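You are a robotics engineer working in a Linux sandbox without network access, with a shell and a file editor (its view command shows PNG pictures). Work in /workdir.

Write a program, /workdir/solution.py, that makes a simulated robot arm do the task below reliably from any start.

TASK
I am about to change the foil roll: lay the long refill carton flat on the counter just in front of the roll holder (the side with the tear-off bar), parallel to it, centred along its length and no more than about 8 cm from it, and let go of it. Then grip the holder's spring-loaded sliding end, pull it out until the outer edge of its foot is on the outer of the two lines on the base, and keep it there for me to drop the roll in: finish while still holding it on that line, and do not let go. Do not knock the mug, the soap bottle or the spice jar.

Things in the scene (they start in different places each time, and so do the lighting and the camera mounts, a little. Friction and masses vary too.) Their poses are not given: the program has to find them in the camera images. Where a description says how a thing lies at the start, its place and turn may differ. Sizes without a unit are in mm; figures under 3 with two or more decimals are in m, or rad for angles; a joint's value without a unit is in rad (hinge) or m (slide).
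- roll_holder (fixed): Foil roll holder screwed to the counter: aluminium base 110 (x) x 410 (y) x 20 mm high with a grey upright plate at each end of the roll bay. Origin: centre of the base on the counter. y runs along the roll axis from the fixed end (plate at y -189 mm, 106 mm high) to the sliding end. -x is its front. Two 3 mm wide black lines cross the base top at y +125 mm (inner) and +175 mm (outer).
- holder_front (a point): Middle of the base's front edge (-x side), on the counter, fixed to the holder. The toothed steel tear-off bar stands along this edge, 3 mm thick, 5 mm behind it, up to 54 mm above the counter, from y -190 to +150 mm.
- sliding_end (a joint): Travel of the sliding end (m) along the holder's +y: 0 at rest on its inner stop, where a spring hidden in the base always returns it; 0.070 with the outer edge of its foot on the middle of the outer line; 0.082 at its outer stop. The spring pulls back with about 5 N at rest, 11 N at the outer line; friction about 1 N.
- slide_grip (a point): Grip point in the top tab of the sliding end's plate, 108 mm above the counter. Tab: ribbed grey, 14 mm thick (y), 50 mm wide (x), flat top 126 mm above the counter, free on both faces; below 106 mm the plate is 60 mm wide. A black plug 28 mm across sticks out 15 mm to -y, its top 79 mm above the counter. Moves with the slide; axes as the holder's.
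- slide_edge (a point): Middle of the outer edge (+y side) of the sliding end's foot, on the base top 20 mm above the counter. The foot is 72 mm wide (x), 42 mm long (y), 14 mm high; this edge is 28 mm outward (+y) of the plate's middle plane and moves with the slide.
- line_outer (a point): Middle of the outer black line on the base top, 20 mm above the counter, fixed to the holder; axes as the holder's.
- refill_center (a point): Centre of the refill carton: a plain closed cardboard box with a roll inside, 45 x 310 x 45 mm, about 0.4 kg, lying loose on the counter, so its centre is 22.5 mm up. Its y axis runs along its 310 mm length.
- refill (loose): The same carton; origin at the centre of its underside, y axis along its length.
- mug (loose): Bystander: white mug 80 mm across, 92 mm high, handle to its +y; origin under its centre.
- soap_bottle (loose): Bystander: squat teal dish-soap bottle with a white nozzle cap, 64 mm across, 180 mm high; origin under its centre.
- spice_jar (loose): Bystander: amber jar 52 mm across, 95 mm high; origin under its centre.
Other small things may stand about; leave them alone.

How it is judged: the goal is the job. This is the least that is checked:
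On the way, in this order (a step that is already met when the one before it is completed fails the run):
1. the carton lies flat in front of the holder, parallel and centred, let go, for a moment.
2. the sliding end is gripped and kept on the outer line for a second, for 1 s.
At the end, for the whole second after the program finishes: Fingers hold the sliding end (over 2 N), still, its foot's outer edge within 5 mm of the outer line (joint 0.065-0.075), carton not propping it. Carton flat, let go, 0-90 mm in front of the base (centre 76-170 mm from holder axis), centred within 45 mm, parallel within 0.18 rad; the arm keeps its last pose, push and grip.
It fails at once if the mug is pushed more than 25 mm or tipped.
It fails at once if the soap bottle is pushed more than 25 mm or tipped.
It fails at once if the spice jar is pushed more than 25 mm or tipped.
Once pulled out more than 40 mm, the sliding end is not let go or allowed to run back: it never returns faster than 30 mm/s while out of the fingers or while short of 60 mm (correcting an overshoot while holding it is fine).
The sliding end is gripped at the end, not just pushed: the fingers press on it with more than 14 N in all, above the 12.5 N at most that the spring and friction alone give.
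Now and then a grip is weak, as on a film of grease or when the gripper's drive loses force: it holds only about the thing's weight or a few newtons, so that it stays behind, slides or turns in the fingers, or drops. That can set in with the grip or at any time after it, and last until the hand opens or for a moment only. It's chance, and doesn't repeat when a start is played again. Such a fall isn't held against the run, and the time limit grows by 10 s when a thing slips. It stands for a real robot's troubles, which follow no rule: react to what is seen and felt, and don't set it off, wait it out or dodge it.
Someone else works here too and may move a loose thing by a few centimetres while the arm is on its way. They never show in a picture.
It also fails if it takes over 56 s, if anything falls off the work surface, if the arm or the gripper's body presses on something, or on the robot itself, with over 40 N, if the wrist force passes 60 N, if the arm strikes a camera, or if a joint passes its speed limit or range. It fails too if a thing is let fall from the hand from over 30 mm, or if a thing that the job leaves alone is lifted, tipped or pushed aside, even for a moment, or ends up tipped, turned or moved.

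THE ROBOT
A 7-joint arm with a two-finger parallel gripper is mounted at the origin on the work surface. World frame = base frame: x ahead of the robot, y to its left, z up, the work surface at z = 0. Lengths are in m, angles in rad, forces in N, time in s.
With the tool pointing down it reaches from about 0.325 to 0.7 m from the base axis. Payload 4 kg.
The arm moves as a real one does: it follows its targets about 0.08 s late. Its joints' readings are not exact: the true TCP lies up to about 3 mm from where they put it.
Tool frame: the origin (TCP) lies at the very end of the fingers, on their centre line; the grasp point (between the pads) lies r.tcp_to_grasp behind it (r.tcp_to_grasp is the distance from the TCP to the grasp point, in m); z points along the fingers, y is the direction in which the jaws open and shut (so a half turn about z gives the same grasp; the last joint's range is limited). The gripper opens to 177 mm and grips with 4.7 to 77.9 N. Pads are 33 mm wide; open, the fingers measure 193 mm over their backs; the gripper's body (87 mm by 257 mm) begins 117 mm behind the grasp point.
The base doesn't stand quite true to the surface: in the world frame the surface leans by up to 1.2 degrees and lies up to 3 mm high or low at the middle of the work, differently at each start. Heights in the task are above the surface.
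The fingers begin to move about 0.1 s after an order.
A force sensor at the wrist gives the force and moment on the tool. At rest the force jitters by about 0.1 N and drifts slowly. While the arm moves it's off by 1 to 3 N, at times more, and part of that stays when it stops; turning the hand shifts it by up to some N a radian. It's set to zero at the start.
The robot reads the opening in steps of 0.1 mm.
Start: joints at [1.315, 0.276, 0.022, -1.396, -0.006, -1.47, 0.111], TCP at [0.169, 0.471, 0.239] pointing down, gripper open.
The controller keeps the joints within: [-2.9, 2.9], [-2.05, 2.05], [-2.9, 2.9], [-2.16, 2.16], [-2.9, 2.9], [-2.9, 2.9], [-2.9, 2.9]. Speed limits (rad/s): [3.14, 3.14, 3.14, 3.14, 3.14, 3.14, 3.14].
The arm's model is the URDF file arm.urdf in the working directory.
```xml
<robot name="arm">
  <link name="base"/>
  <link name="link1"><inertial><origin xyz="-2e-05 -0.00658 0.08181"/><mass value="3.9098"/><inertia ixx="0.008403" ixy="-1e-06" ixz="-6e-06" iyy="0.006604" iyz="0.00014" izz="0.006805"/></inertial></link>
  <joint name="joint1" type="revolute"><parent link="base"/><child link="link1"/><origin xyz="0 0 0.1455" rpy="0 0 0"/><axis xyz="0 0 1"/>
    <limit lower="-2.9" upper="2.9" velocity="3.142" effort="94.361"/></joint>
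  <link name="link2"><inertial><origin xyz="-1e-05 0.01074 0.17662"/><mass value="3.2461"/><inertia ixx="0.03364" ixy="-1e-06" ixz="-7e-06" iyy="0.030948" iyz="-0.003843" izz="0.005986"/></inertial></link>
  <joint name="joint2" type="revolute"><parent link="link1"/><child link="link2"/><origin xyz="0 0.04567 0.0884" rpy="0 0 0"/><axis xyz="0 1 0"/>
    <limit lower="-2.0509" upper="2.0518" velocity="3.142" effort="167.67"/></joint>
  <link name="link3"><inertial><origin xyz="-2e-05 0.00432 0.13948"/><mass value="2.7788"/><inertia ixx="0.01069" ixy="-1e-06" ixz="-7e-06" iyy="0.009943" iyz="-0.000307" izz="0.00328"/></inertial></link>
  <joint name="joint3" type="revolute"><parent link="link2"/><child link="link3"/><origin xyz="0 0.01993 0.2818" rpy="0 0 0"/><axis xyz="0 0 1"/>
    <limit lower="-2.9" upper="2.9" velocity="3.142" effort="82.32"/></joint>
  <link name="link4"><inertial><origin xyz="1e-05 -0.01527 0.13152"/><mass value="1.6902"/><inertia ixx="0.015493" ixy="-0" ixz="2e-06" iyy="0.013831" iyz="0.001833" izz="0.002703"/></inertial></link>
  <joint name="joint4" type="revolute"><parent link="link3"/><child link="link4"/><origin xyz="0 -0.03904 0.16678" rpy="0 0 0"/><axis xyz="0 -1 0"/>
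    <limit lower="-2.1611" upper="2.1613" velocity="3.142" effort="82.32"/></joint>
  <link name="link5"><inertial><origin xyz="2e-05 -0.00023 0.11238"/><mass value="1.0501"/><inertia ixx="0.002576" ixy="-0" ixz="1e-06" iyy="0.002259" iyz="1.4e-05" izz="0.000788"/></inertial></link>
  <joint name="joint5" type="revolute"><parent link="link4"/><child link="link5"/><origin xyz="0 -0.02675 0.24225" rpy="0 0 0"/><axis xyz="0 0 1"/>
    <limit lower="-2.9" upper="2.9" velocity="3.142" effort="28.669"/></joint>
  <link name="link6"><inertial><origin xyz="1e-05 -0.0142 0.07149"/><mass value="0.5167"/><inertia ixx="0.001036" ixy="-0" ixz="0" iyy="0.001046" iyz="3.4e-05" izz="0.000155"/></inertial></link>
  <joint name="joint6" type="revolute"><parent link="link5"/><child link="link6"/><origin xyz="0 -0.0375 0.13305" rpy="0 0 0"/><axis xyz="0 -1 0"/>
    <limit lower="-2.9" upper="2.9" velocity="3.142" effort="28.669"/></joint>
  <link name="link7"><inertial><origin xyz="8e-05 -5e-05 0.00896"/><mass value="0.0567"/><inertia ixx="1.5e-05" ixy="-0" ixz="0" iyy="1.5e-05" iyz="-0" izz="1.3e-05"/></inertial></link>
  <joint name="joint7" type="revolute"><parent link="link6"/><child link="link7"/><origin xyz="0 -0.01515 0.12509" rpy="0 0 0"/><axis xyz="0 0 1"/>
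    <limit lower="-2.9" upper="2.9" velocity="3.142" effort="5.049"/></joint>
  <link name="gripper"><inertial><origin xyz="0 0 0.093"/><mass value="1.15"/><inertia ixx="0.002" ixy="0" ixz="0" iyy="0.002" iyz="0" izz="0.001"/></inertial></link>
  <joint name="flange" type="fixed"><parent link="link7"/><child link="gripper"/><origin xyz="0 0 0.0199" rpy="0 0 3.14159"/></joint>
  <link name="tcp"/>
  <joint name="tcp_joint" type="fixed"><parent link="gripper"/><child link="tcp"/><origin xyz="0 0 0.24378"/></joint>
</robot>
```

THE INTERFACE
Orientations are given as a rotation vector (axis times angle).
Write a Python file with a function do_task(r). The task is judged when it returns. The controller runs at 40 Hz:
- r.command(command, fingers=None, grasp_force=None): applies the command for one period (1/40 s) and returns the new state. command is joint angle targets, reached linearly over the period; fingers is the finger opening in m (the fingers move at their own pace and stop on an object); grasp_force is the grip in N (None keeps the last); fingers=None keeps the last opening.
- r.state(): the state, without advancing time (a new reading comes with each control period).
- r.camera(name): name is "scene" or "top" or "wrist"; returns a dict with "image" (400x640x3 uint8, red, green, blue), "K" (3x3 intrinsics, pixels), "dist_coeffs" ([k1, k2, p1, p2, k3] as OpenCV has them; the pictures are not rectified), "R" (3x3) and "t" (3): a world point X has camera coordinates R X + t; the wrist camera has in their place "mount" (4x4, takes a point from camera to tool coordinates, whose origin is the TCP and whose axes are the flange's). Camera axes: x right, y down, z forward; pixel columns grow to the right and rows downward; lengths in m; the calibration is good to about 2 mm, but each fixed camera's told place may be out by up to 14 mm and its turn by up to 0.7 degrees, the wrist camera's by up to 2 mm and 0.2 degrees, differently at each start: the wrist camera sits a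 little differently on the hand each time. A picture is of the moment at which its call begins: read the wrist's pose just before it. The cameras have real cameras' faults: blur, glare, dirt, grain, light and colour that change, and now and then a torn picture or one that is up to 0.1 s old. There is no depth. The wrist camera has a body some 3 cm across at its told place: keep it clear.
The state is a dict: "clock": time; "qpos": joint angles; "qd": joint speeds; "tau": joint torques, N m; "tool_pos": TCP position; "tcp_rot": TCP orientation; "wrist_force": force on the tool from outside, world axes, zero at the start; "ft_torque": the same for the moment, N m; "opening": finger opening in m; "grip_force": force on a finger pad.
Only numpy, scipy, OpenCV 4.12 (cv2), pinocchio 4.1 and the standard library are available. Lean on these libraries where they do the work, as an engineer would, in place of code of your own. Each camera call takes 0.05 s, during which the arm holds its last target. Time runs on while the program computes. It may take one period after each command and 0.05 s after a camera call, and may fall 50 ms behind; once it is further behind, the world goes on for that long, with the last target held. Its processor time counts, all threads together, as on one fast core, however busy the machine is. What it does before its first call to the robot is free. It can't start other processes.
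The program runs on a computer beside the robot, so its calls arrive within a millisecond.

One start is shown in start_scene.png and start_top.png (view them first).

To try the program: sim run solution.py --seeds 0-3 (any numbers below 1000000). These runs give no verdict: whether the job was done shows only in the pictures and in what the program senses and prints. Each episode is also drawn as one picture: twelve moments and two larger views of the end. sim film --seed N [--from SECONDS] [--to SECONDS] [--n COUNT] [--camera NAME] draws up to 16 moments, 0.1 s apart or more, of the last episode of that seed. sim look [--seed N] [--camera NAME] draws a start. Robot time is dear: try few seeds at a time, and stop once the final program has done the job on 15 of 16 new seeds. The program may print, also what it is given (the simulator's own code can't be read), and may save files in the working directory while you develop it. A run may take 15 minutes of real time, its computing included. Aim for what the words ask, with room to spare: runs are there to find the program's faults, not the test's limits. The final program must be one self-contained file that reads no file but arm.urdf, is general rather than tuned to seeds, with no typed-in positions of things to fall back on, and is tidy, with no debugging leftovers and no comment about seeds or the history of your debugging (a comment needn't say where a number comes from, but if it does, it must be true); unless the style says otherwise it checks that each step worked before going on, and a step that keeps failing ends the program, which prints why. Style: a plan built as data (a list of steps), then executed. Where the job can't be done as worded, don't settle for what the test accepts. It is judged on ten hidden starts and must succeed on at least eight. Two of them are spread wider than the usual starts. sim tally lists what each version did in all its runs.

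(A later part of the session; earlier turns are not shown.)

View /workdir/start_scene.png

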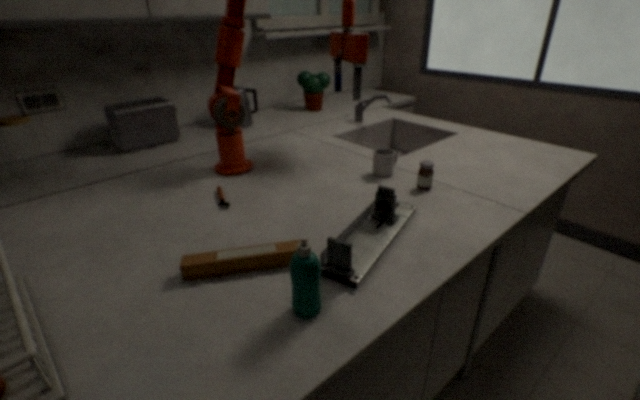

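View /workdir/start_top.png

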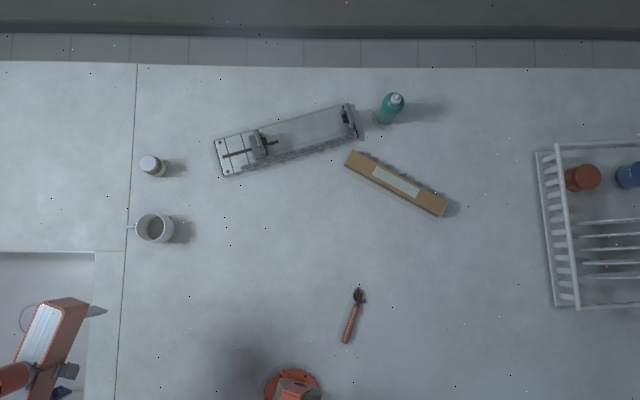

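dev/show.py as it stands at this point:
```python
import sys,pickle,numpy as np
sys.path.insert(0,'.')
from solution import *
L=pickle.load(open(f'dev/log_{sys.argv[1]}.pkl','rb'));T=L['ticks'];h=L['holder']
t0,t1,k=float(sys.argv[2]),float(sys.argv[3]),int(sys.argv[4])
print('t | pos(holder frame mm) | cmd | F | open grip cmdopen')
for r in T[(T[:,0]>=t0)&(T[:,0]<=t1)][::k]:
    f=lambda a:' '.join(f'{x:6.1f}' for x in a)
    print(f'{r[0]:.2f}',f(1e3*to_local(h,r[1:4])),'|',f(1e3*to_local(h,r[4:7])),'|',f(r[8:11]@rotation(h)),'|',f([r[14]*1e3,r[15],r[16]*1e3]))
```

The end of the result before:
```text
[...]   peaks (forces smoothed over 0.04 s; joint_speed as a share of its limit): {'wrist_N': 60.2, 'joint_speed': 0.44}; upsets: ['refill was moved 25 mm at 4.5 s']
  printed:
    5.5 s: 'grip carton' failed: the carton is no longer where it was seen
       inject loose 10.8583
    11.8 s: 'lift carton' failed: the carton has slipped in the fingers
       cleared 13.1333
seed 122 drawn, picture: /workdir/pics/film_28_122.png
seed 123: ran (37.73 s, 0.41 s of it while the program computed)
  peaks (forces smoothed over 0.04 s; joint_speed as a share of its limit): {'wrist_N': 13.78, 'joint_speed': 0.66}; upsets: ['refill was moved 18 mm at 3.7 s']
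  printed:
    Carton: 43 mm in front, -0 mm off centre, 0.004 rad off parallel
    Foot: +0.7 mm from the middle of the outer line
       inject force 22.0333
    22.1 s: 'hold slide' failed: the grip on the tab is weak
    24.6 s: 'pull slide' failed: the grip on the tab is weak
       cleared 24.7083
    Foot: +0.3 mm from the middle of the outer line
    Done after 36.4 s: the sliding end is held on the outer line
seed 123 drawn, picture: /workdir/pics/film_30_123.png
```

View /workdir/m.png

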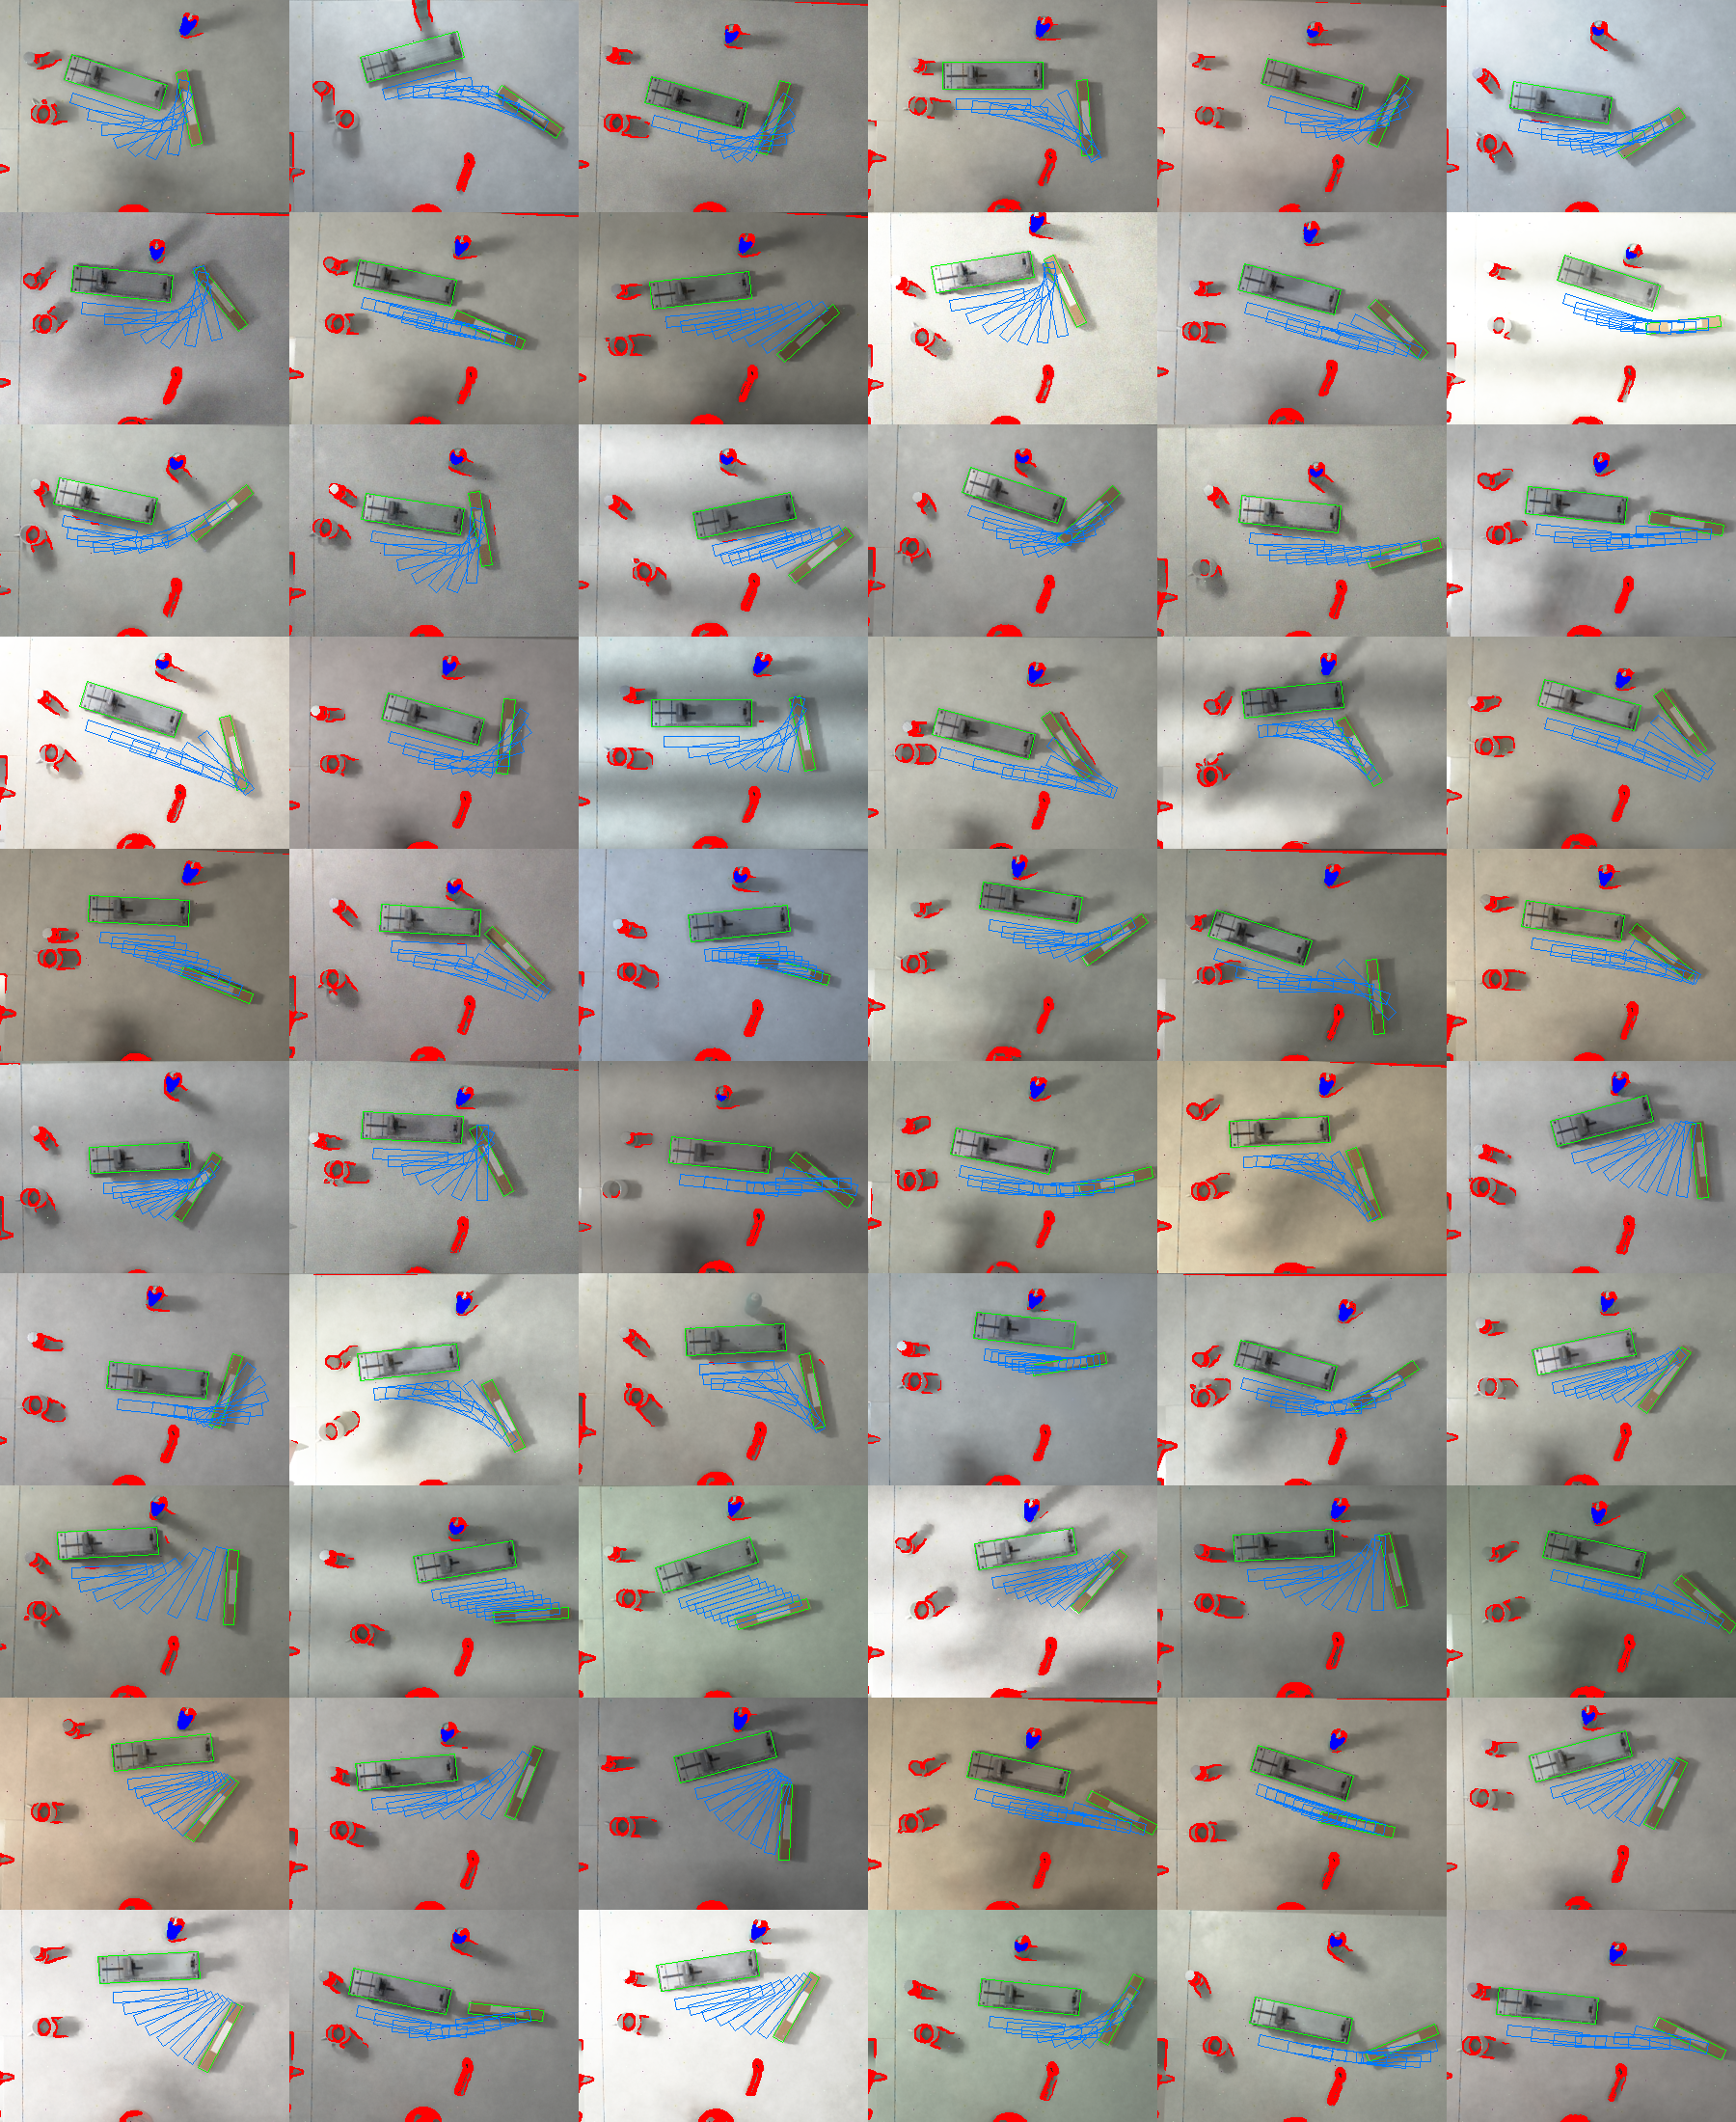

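```bash
cd /workdir; ls dev/log_12*; python3 dev/show.py 120 21.4 35 6; python3 dev/show.py 123 21.9 25 2;  python3 dev/show.py 122 12.6 14 1; sim film --seed 122 --from 11.5 --to 13.5 --n 8 --camera wrist
```

```text
dev/log_120.pkl
dev/log_121.pkl
dev/log_123.pkl
t | pos(holder frame mm) | cmd | F | open grip cmdopen
21.42    0.5  137.4   98.0 |   -0.0  149.8   98.5 |    3.3  -11.6    0.5 |   13.9   35.1    0.0
21.57    0.6  141.8   97.9 |    0.0  153.9   98.5 |    3.4  -11.7   -0.1 |   13.9   35.1    0.0
21.72    0.7  149.6   97.8 |   -0.0  166.9   98.5 |    2.9  -10.5   -0.5 |   37.6    4.8   28.8
21.87    1.0  169.0   97.5 |    0.0  190.2   98.5 |    3.2   -9.8   -2.7 |   79.0    4.8   31.8
22.02    0.9  190.7   97.2 |    0.0  199.5   98.5 |    4.3   -7.1   -1.5 |  128.1    4.4   34.8
22.17    1.1  195.1   97.1 |   -0.0  206.1   98.5 |    4.2   -9.4   -2.1 |  140.2    4.7   36.3
22.32    1.1  200.3   97.0 |   -0.0  208.1   98.5 |    4.6   -8.6   -2.3 |  150.5    4.6   36.3
22.47    1.1  200.3   97.0 |   -0.0  208.1   98.5 |    4.7   -9.5   -2.5 |  150.4    4.7   33.3
22.62    1.1  200.2   97.0 |   -0.0  208.1   98.5 |    4.8   -9.6   -2.5 |  150.2    4.7   30.3
22.77    1.1  200.2   97.0 |   -0.0  208.1   98.5 |    4.6   -9.8   -2.3 |  150.4    4.7   27.3
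22.92    1.1  200.3   97.0 |   -0.0  208.1   98.5 |    4.5   -9.6   -2.8 |  150.4    4.7   24.4
23.07    1.1  200.2   97.0 |   -0.0  208.1   98.5 |    4.6   -9.6   -2.4 |  150.4    4.7   21.4
23.22    1.1  200.2   97.0 |   -0.0  208.1   98.5 |    4.3   -9.4   -2.4 |  150.4    4.7   18.4
23.37    1.1  200.2   97.0 |   -0.0  208.1   98.5 |    4.6   -9.5   -2.5 |  150.4    4.7   15.5
23.52    1.1  200.2   97.0 |   -0.0  208.1   98.5 |    4.5   -9.5   -2.6 |  150.4    4.7   12.5
23.67    1.1  200.2   97.0 |   -0.0  208.1   98.5 |    4.4   -9.5   -2.5 |  150.4    4.7   12.0
23.82    1.1  200.2   97.0 |   -0.0  208.1   98.5 |    4.5   -9.5   -2.6 |  150.4    4.7    0.0
23.97    1.1  200.2   97.0 |   -0.0  208.1   98.5 |    4.5   -9.6   -2.5 |  150.4    4.7    0.0
24.12    1.1  200.2   97.0 |    0.0  208.2   98.5 |    4.5   -9.7   -2.4 |  150.4    4.7  150.4
24.27    1.1  200.3   97.0 |    0.0  208.2   98.5 |    4.5   -9.3   -2.6 |  150.9    4.6  153.3
24.42    1.1  200.3   97.0 |    0.0  208.2   98.5 |    4.6   -9.1   -2.6 |  153.6    4.5  156.2
24.57    1.1  200.3   97.0 |    0.0  208.2   98.5 |    4.5   -9.1   -2.7 |  156.6    4.4  159.1
24.72    1.1  200.4   97.0 |    0.0  208.2   98.5 |    4.5   -8.8   -2.8 |  159.5    4.4  162.0
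24.87    1.1  200.4   97.0 |    0.0  208.2   98.5 |    4.5   -8.7   -2.9 |  162.4    4.3  164.9
25.02    1.1  200.4   97.0 |    0.0  208.2   98.5 |    4.6   -8.7   -3.3 |  165.3    4.2  166.4
25.17    1.1  200.4   97.0 |    0.0  208.2   98.5 |    4.7   -8.6   -3.0 |  166.4    4.2  166.4
25.32    1.1  200.2   96.9 |    0.0  208.2   98.5 |    4.9  -10.0   -3.2 |  166.0    4.9  163.4
25.47    1.1  199.9   96.9 |    0.0  208.2   98.5 |    4.6  -10.5   -2.9 |  163.2    5.1  160.4
25.62    1.1  199.9   96.9 |    0.0  208.2   98.5 |    4.4  -10.5   -3.0 |  160.2    5.2  157.4
25.77    1.1  199.8   96.9 |    0.0  208.2   98.5 |    4.6  -10.6   -3.0 |  157.2    5.3  154.4
25.92    1.1  199.8   96.9 |    0.0  208.2   98.5 |    4.5  -10.6   -2.6 |  154.2    5.3  151.4
26.07    1.1  199.7   96.9 |    0.0  208.2   98.5 |    4.6  -10.8   -3.1 |  151.2    5.4  148.4
26.22    1.1  199.7   96.9 |    0.0  208.2   98.5 |    4.5  -11.1   -3.1 |  148.2    5.4  145.4
26.37    1.1  199.7   96.9 |    0.0  208.2   98.5 |    4.6  -11.1   -3.0 |  145.3    5.5  142.4
26.52    1.1  199.6   96.9 |    0.0  208.2   98.5 |    4.5  -11.3   -3.0 |  142.3    5.6  139.4
26.67    1.1  199.5   96.9 |    0.0  208.2   98.5 |    4.7  -11.3   -3.1 |  139.3    5.6  136.4
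26.82    1.1  199.4   96.9 |    0.0  208.2   98.5 |    4.5  -11.6   -3.2 |  136.3    5.7  133.4
26.97    1.1  199.4   96.9 |    0.0  208.2   98.5 |    4.9  -11.6   -3.3 |  133.2    5.8  130.4
27.12    1.1  199.4   96.9 |    0.0  208.2   98.5 |    4.8  -11.7   -3.1 |  130.2    5.8  127.4
27.27    1.1  199.2   96.9 |    0.0  208.2   98.5 |    4.6  -11.8   -3.4 |  127.2    5.9  124.4
27.42    1.1  199.2   96.9 |    0.0  208.2   98.5 |    4.8  -12.3   -3.3 |  124.3    6.0  121.4
27.57    1.1  199.2   96.9 |    0.0  208.2   98.5 |    4.5  -12.2   -3.1 |  121.3    6.0  118.4
27.72    1.1  199.0   96.9 |   -0.0  207.8   98.5 |    4.7  -12.3   -3.5 |  118.3    6.1  115.4
27.87    1.1  199.0   97.0 |    0.0  206.6   98.5 |    4.7  -12.5   -3.4 |  115.3    6.2  112.4
28.02    1.1  198.1   97.0 |   -0.0  204.8   98.5 |    3.6  -12.3   -2.9 |  112.3    6.0  109.4
28.17    1.0  196.6   97.0 |    0.0  202.8   98.5 |    3.3  -11.0   -1.9 |  109.3    5.5  106.4
28.32    1.0  194.9   96.9 |    0.0  200.9   98.5 |    3.3  -10.4    2.1 |  106.2    5.3  103.4
28.47    0.9  193.1   96.9 |   -0.0  199.1   98.5 |    3.6  -10.4    4.8 |  103.2    5.3  100.4
28.62    0.9  191.5   96.9 |    0.0  197.5   98.5 |    3.6  -10.8    5.1 |  100.3    5.3   97.4
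28.77    0.9  189.9   97.0 |    0.0  195.9   98.5 |    2.8  -10.6    5.3 |   97.3    5.3   94.4
28.92    0.9  188.3   97.0 |   -0.0  194.3   98.5 |    3.4  -10.7    5.6 |   94.3    5.3   91.4
29.07    0.9  186.8   97.0 |    0.0  192.8   98.5 |    3.4  -10.9    5.6 |   91.3    5.3   88.4
29.22    0.9  185.3   97.0 |   -0.0  191.2   98.5 |    3.3  -10.9    6.1 |   88.3    5.3   85.4
29.37    0.8  183.8   97.1 |    0.0  189.7   98.5 |    3.4  -10.7    5.6 |   85.3    5.3   82.4
29.52    0.8  182.3   97.1 |    0.0  188.2   98.5 |    3.0  -10.9    5.4 |   82.4    5.3   79.4
29.67    0.8  180.8   97.1 |   -0.0  186.6   98.5 |    3.3  -10.6    6.2 |   79.2    5.3   76.4
29.82    0.8  178.6   97.2 |    0.0  183.6   98.5 |    3.3  -10.2    6.1 |   76.3    5.2   73.5
29.97    0.8  176.0   97.2 |   -0.0  181.3   98.5 |    2.9  -10.2    6.3 |   73.3    5.2   70.5
30.12    0.8  173.9   97.2 |    0.0  179.3   98.5 |    2.7  -10.4    6.4 |   70.3    5.2   67.5
30.27    0.7  172.2   97.3 |    0.0  177.6   98.5 |    2.9  -10.4    6.6 |   67.3    5.2   64.5
30.42    0.7  170.7   97.3 |   -0.0  176.2   98.5 |    2.8  -10.9    6.2 |   64.3    5.2   61.5
30.57    0.7  169.2   97.3 |    0.0  174.7   98.5 |    2.6  -10.4    6.7 |   61.3    5.2   58.5
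30.72    0.7  167.7   97.4 |    0.0  173.2   98.5 |    2.6  -10.7    6.2 |   58.4    5.3   55.5
30.87    0.7  166.2   97.4 |   -0.0  171.7   98.5 |    3.0  -10.5    6.5 |   55.4    5.3   52.5
31.02    0.7  164.7   97.4 |    0.0  170.2   98.5 |    2.8  -10.8    6.8 |   52.3    5.2   49.5
31.17    0.7  163.2   97.4 |   -0.0  168.7   98.5 |    2.3  -10.3    7.0 |   49.3    5.3   46.5
31.32    0.7  161.7   97.5 |    0.0  167.2   98.5 |    2.4  -10.6    6.8 |   46.3    5.3   43.5
31.47    0.6  160.2   97.5 |    0.0  165.7   98.5 |    2.7  -10.9    7.1 |   43.3    5.3   40.5
31.62    0.6  158.7   97.5 |   -0.0  164.2   98.5 |    2.7  -10.7    6.7 |   40.3    5.4   37.5
31.77    0.6  157.2   97.5 |    0.0  162.7   98.5 |    2.5  -10.4    6.8 |   37.3    5.3   34.5
31.92    0.6  155.7   97.6 |   -0.0  161.2   98.5 |    2.3  -10.9    7.0 |   34.4    5.3   31.5
32.07    0.6  154.2   97.6 |   -0.0  159.7   98.5 |    2.2  -10.2    7.0 |   31.4    5.2   28.5
32.22    0.6  152.7   97.6 |    0.0  158.2   98.5 |    2.6  -10.6    7.1 |   28.4    5.3   25.5
32.37    0.6  151.2   97.7 |   -0.0  156.7   98.5 |    2.8  -10.9    7.1 |   25.3    5.3   22.5
32.52    0.6  149.7   97.7 |    0.0  155.2   98.5 |    2.2  -10.2    7.4 |   22.3    5.2   19.5
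32.67    0.6  148.2   97.7 |   -0.0  153.7   98.5 |    2.6  -10.4    7.8 |   19.3    5.3   16.5
32.82    0.5  146.7   97.7 |   -0.0  152.2   98.5 |    2.7  -10.9    7.0 |   16.3    5.3   13.5
32.97    0.5  145.3   97.8 |   -0.0  150.8   98.5 |    2.4  -10.0    7.5 |   13.9   34.9   12.0
33.12    0.5  144.7   97.8 |   -0.0  150.9   98.5 |    2.1  -10.4    7.3 |   13.9   34.9    0.0
33.27    0.5  144.7   97.8 |    0.0  151.2   98.5 |    2.2  -10.3    7.4 |   13.9   34.9    0.0
33.42    0.5  144.7   97.8 |    0.0  151.5   98.5 |    2.1  -10.3    7.4 |   13.9   34.9    0.0
33.57    0.5  144.7   97.8 |   -0.0  152.4   98.5 |    2.0  -10.1    7.4 |   13.9   34.9    0.0
33.72    0.5  144.7   97.8 |   -0.0  154.0   98.5 |    2.3  -11.3    7.3 |   13.9   35.0    0.0
33.87    0.5  145.3   97.8 |    0.0  155.2   98.5 |    2.6  -11.9    7.0 |   13.9   35.0    0.0
34.02    0.5  146.0   97.8 |   -0.0  155.9   98.5 |    3.0  -11.8    7.0 |   13.9   35.0    0.0
34.17    0.5  146.4   97.8 |    0.0  156.3   98.5 |    3.0  -11.9    6.7 |   13.9   35.0    0.0
34.32    0.5  146.7   97.8 |    0.0  156.4   98.5 |    3.0  -12.1    6.7 |   13.9   35.0    0.0
34.47    0.5  146.7   97.8 |    0.0  156.4   98.5 |    2.9  -12.1    6.7 |   13.9   35.0    0.0
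34.77    0.5  146.7   97.8 |   -0.0  156.2   98.5 |    3.0  -12.1    6.8 |   13.9   35.0    0.0
34.92    0.5  146.7   97.8 |    0.0  155.8   98.5 |    3.1  -12.1    6.8 |   13.9   35.0    0.0
t | pos(holder frame mm) | cmd | F | open grip cmdopen
21.91    0.9  146.8   98.1 |    0.0  159.0   98.5 |    3.2  -12.5    0.5 |   14.1   35.5    0.0
21.96    0.9  146.8   98.1 |    0.0  158.9   98.5 |    3.2  -12.3    0.4 |   14.1   35.5    0.0
22.01    0.9  146.8   98.1 |    0.0  158.8   98.5 |    3.2  -12.5    0.3 |   14.1   35.5    0.0
22.06    0.8  147.0   98.1 |   -0.0  158.6   98.5 |    3.7  -10.3    0.3 |   17.5    4.8    0.0
22.11    0.9  147.3   98.0 |   -0.0  162.6   98.5 |    3.7  -10.6   -0.9 |   24.9    4.7    0.0
22.16    0.9  148.7   97.9 |    0.0  167.0   98.5 |    3.8  -11.1   -0.1 |   32.2    4.8   28.4
22.21    1.0  152.8   97.8 |    0.0  172.4   98.5 |    2.9  -10.7   -0.8 |   42.3    4.8   29.3
22.26    1.1  158.0   97.7 |    0.0  179.4   98.5 |    3.9  -11.1   -1.3 |   54.4    4.8   30.3
22.31    1.2  164.4   97.5 |   -0.0  187.3   98.5 |    4.2  -10.7   -2.2 |   68.2    4.8   31.2
22.36    1.3  172.0   97.3 |   -0.0  196.2   98.5 |    2.9   -9.8   -3.0 |   83.9    4.8   32.2
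22.41    1.5  180.7   97.1 |   -0.0  199.9   98.5 |    3.8   -9.5   -0.3 |  101.5    4.8   33.1
22.46    1.5  187.9   96.9 |   -0.0  201.6   98.5 |    4.6   -6.7   -2.6 |  118.6    4.5   34.0
22.51    1.5  190.9   96.8 |   -0.0  203.5   98.5 |    4.7   -9.3   -3.0 |  128.7    4.5   35.0
22.56    1.5  192.4   96.8 |   -0.0  205.7   98.5 |    4.4  -10.4   -3.0 |  133.1    4.7   35.9
22.61    1.6  194.2   96.7 |   -0.0  208.1   98.5 |    4.9  -10.0   -2.9 |  136.7    4.8   36.4
22.66    1.6  196.3   96.7 |    0.0  210.0   98.5 |    4.4  -10.5   -3.0 |  141.0    4.7   36.4
22.71    1.6  198.4   96.6 |    0.0  210.0   98.5 |    4.2   -8.4   -1.9 |  145.3    4.6   36.4
22.76    1.6  199.4   96.6 |    0.0  210.0   98.5 |    4.2   -9.0   -3.2 |  147.3    4.6   36.4
22.81    1.6  199.3   96.6 |    0.0  210.0   98.5 |    4.2   -9.8   -3.6 |  147.0    4.7   36.4
22.86    1.6  199.3   96.6 |    0.0  210.0   98.5 |    4.6   -9.8   -3.5 |  147.0    4.7   35.4
22.91    1.6  199.4   96.6 |    0.0  210.0   98.5 |    4.1   -9.8   -3.5 |  147.3    4.7   34.4
22.96    1.6  199.3   96.6 |    0.0  210.0   98.5 |    4.2  -10.0   -3.5 |  147.0    4.8   33.4
23.01    1.6  199.4   96.6 |    0.0  210.0   98.5 |    4.2   -9.7   -3.5 |  147.3    4.7   32.4
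23.06    1.6  199.3   96.6 |    0.0  210.0   98.5 |    4.1  -10.0   -3.4 |  147.0    4.7   31.4
23.11    1.6  199.3   96.6 |    0.0  210.0   98.5 |    4.4  -10.0   -3.3 |  147.1    4.7   30.4
23.16    1.6  199.4   96.6 |    0.0  210.0   98.5 |    4.3   -9.8   -3.4 |  147.1    4.7   29.4
23.21    1.6  199.3   96.6 |    0.0  210.0   98.5 |    4.2  -10.0   -3.6 |  147.0    4.8   28.4
23.26    1.6  199.4   96.6 |    0.0  210.0   98.5 |    4.2   -9.6   -3.7 |  147.1    4.7   27.4
23.31    1.6  199.3   96.6 |    0.0  210.0   98.5 |    4.3   -9.9   -3.5 |  147.0    4.8   26.4
23.36    1.6  199.4   96.6 |    0.0  210.0   98.5 |    4.1   -9.5   -3.6 |  147.1    4.7   25.4
23.41    1.6  199.3   96.6 |    0.0  210.0   98.5 |    4.4   -9.5   -3.6 |  147.1    4.7   24.4
23.46    1.6  199.3   96.6 |    0.0  210.0   98.5 |    4.2   -9.8   -3.7 |  147.1    4.7   23.5
23.51    1.6  199.4   96.6 |    0.0  210.0   98.5 |    4.2   -9.7   -3.4 |  147.1    4.7   22.5
23.56    1.6  199.3   96.6 |    0.0  210.0   98.5 |    4.2   -9.9   -3.6 |  147.0    4.7   21.5
23.61    1.6  199.4   96.6 |    0.0  210.0   98.5 |    4.2   -9.6   -3.5 |  147.1    4.7   20.5
23.66    1.6  199.3   96.6 |    0.0  210.0   98.5 |    4.3   -9.9   -3.5 |  147.1    4.7   19.5
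23.71    1.6  199.3   96.6 |    0.0  210.0   98.5 |    4.3   -9.7   -3.7 |  147.1    4.7   18.5
23.76    1.6  199.3   96.6 |    0.0  210.0   98.5 |    4.2   -9.8   -3.5 |  147.1    4.7   17.5
23.81    1.6  199.3   96.6 |    0.0  210.0   98.5 |    4.3   -9.8   -3.5 |  147.1    4.7   16.5
23.86    1.6  199.3   96.6 |    0.0  210.0   98.5 |    4.2   -9.7   -3.4 |  147.1    4.7   15.5
23.91    1.6  199.3   96.6 |    0.0  210.0   98.5 |    4.3   -9.9   -3.4 |  147.1    4.7   14.5
23.96    1.6  199.3   96.6 |    0.0  210.0   98.5 |    4.2   -9.7   -3.5 |  147.1    4.7   13.5
24.01    1.6  199.3   96.6 |    0.0  210.0   98.5 |    4.2   -9.8   -3.5 |  147.1    4.7   12.5
24.06    1.6  199.3   96.6 |    0.0  210.0   98.5 |    4.1   -9.7   -3.5 |  147.1    4.7   12.0
24.11    1.6  199.3   96.6 |    0.0  210.0   98.5 |    4.3   -9.7   -3.5 |  147.1    4.7   12.0
24.16    1.6  199.3   96.6 |    0.0  210.0   98.5 |    4.2   -9.8   -3.5 |  147.1    4.7   12.0
24.21    1.6  199.3   96.6 |    0.0  210.0   98.5 |    4.1   -9.7   -3.4 |  147.1    4.7   12.0
24.26    1.6  199.3   96.6 |    0.0  210.0   98.5 |    4.1   -9.7   -3.4 |  147.1    4.7    0.0
24.31    1.6  199.3   96.6 |    0.0  210.0   98.5 |    4.1   -9.8   -3.5 |  147.1    4.7    0.0
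24.36    1.6  199.3   96.6 |    0.0  210.0   98.5 |    4.2   -9.8   -3.5 |  147.1    4.7    0.0
24.41    1.6  199.3   96.6 |    0.0  210.0   98.5 |    4.2   -9.7   -3.5 |  147.1    4.7    0.0
24.46    1.6  199.3   96.6 |    0.0  210.0   98.5 |    4.2   -9.9   -3.4 |  147.1    4.7    0.0
24.51    1.6  199.3   96.6 |    0.0  210.0   98.5 |    4.3   -9.7   -3.6 |  147.1    4.7    0.0
24.56    1.6  199.3   96.6 |    0.0  210.0   98.5 |    4.4   -9.8   -3.5 |  147.1    4.7    0.0
24.61    1.6  199.3   96.6 |    0.0  210.0   98.5 |    4.2   -9.7   -3.6 |  147.1    4.7  147.1
24.66    1.6  199.3   96.6 |    0.0  210.0   98.5 |    4.1   -9.7   -3.4 |  147.1    4.7  148.1
24.71    1.6  199.3   96.6 |    0.0  210.0   98.5 |    4.4   -9.7   -3.5 |  147.1    4.7  149.1
24.76    1.6  199.4   96.6 |    0.0  210.0   98.5 |    4.3   -9.2   -3.4 |  147.7    4.6  150.0
24.81    1.6  199.4   96.6 |    0.0  210.0   98.5 |    4.1   -9.4   -3.5 |  148.5    4.6  151.0
24.86    1.6  199.4   96.6 |    0.0  210.0   98.5 |    4.0   -9.3   -3.6 |  149.4    4.6  152.0
24.91    1.6  199.4   96.6 |    0.0  210.0   98.5 |    4.1   -9.3   -3.7 |  150.4    4.5  152.9
24.96    1.6  199.4   96.6 |    0.0  210.0   98.5 |    4.1   -9.3   -3.8 |  151.4    4.5  153.9
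picture: /workdir/pics/part_0_122.png
Traceback (most recent call last):
  File "/workdir/dev/show.py", line 4, in <module>
    L=pickle.load(open(f'dev/log_{sys.argv[1]}.pkl','rb'));T=L['ticks'];h=L['holder']
                  ~~~~^^^^^^^^^^^^^^^^^^^^^^^^^^^^^^^^^^^
FileNotFoundError: [Errno 2] No such file or directory: 'dev/log_122.pkl'
```

View /workdir/pics/part_0_122.png

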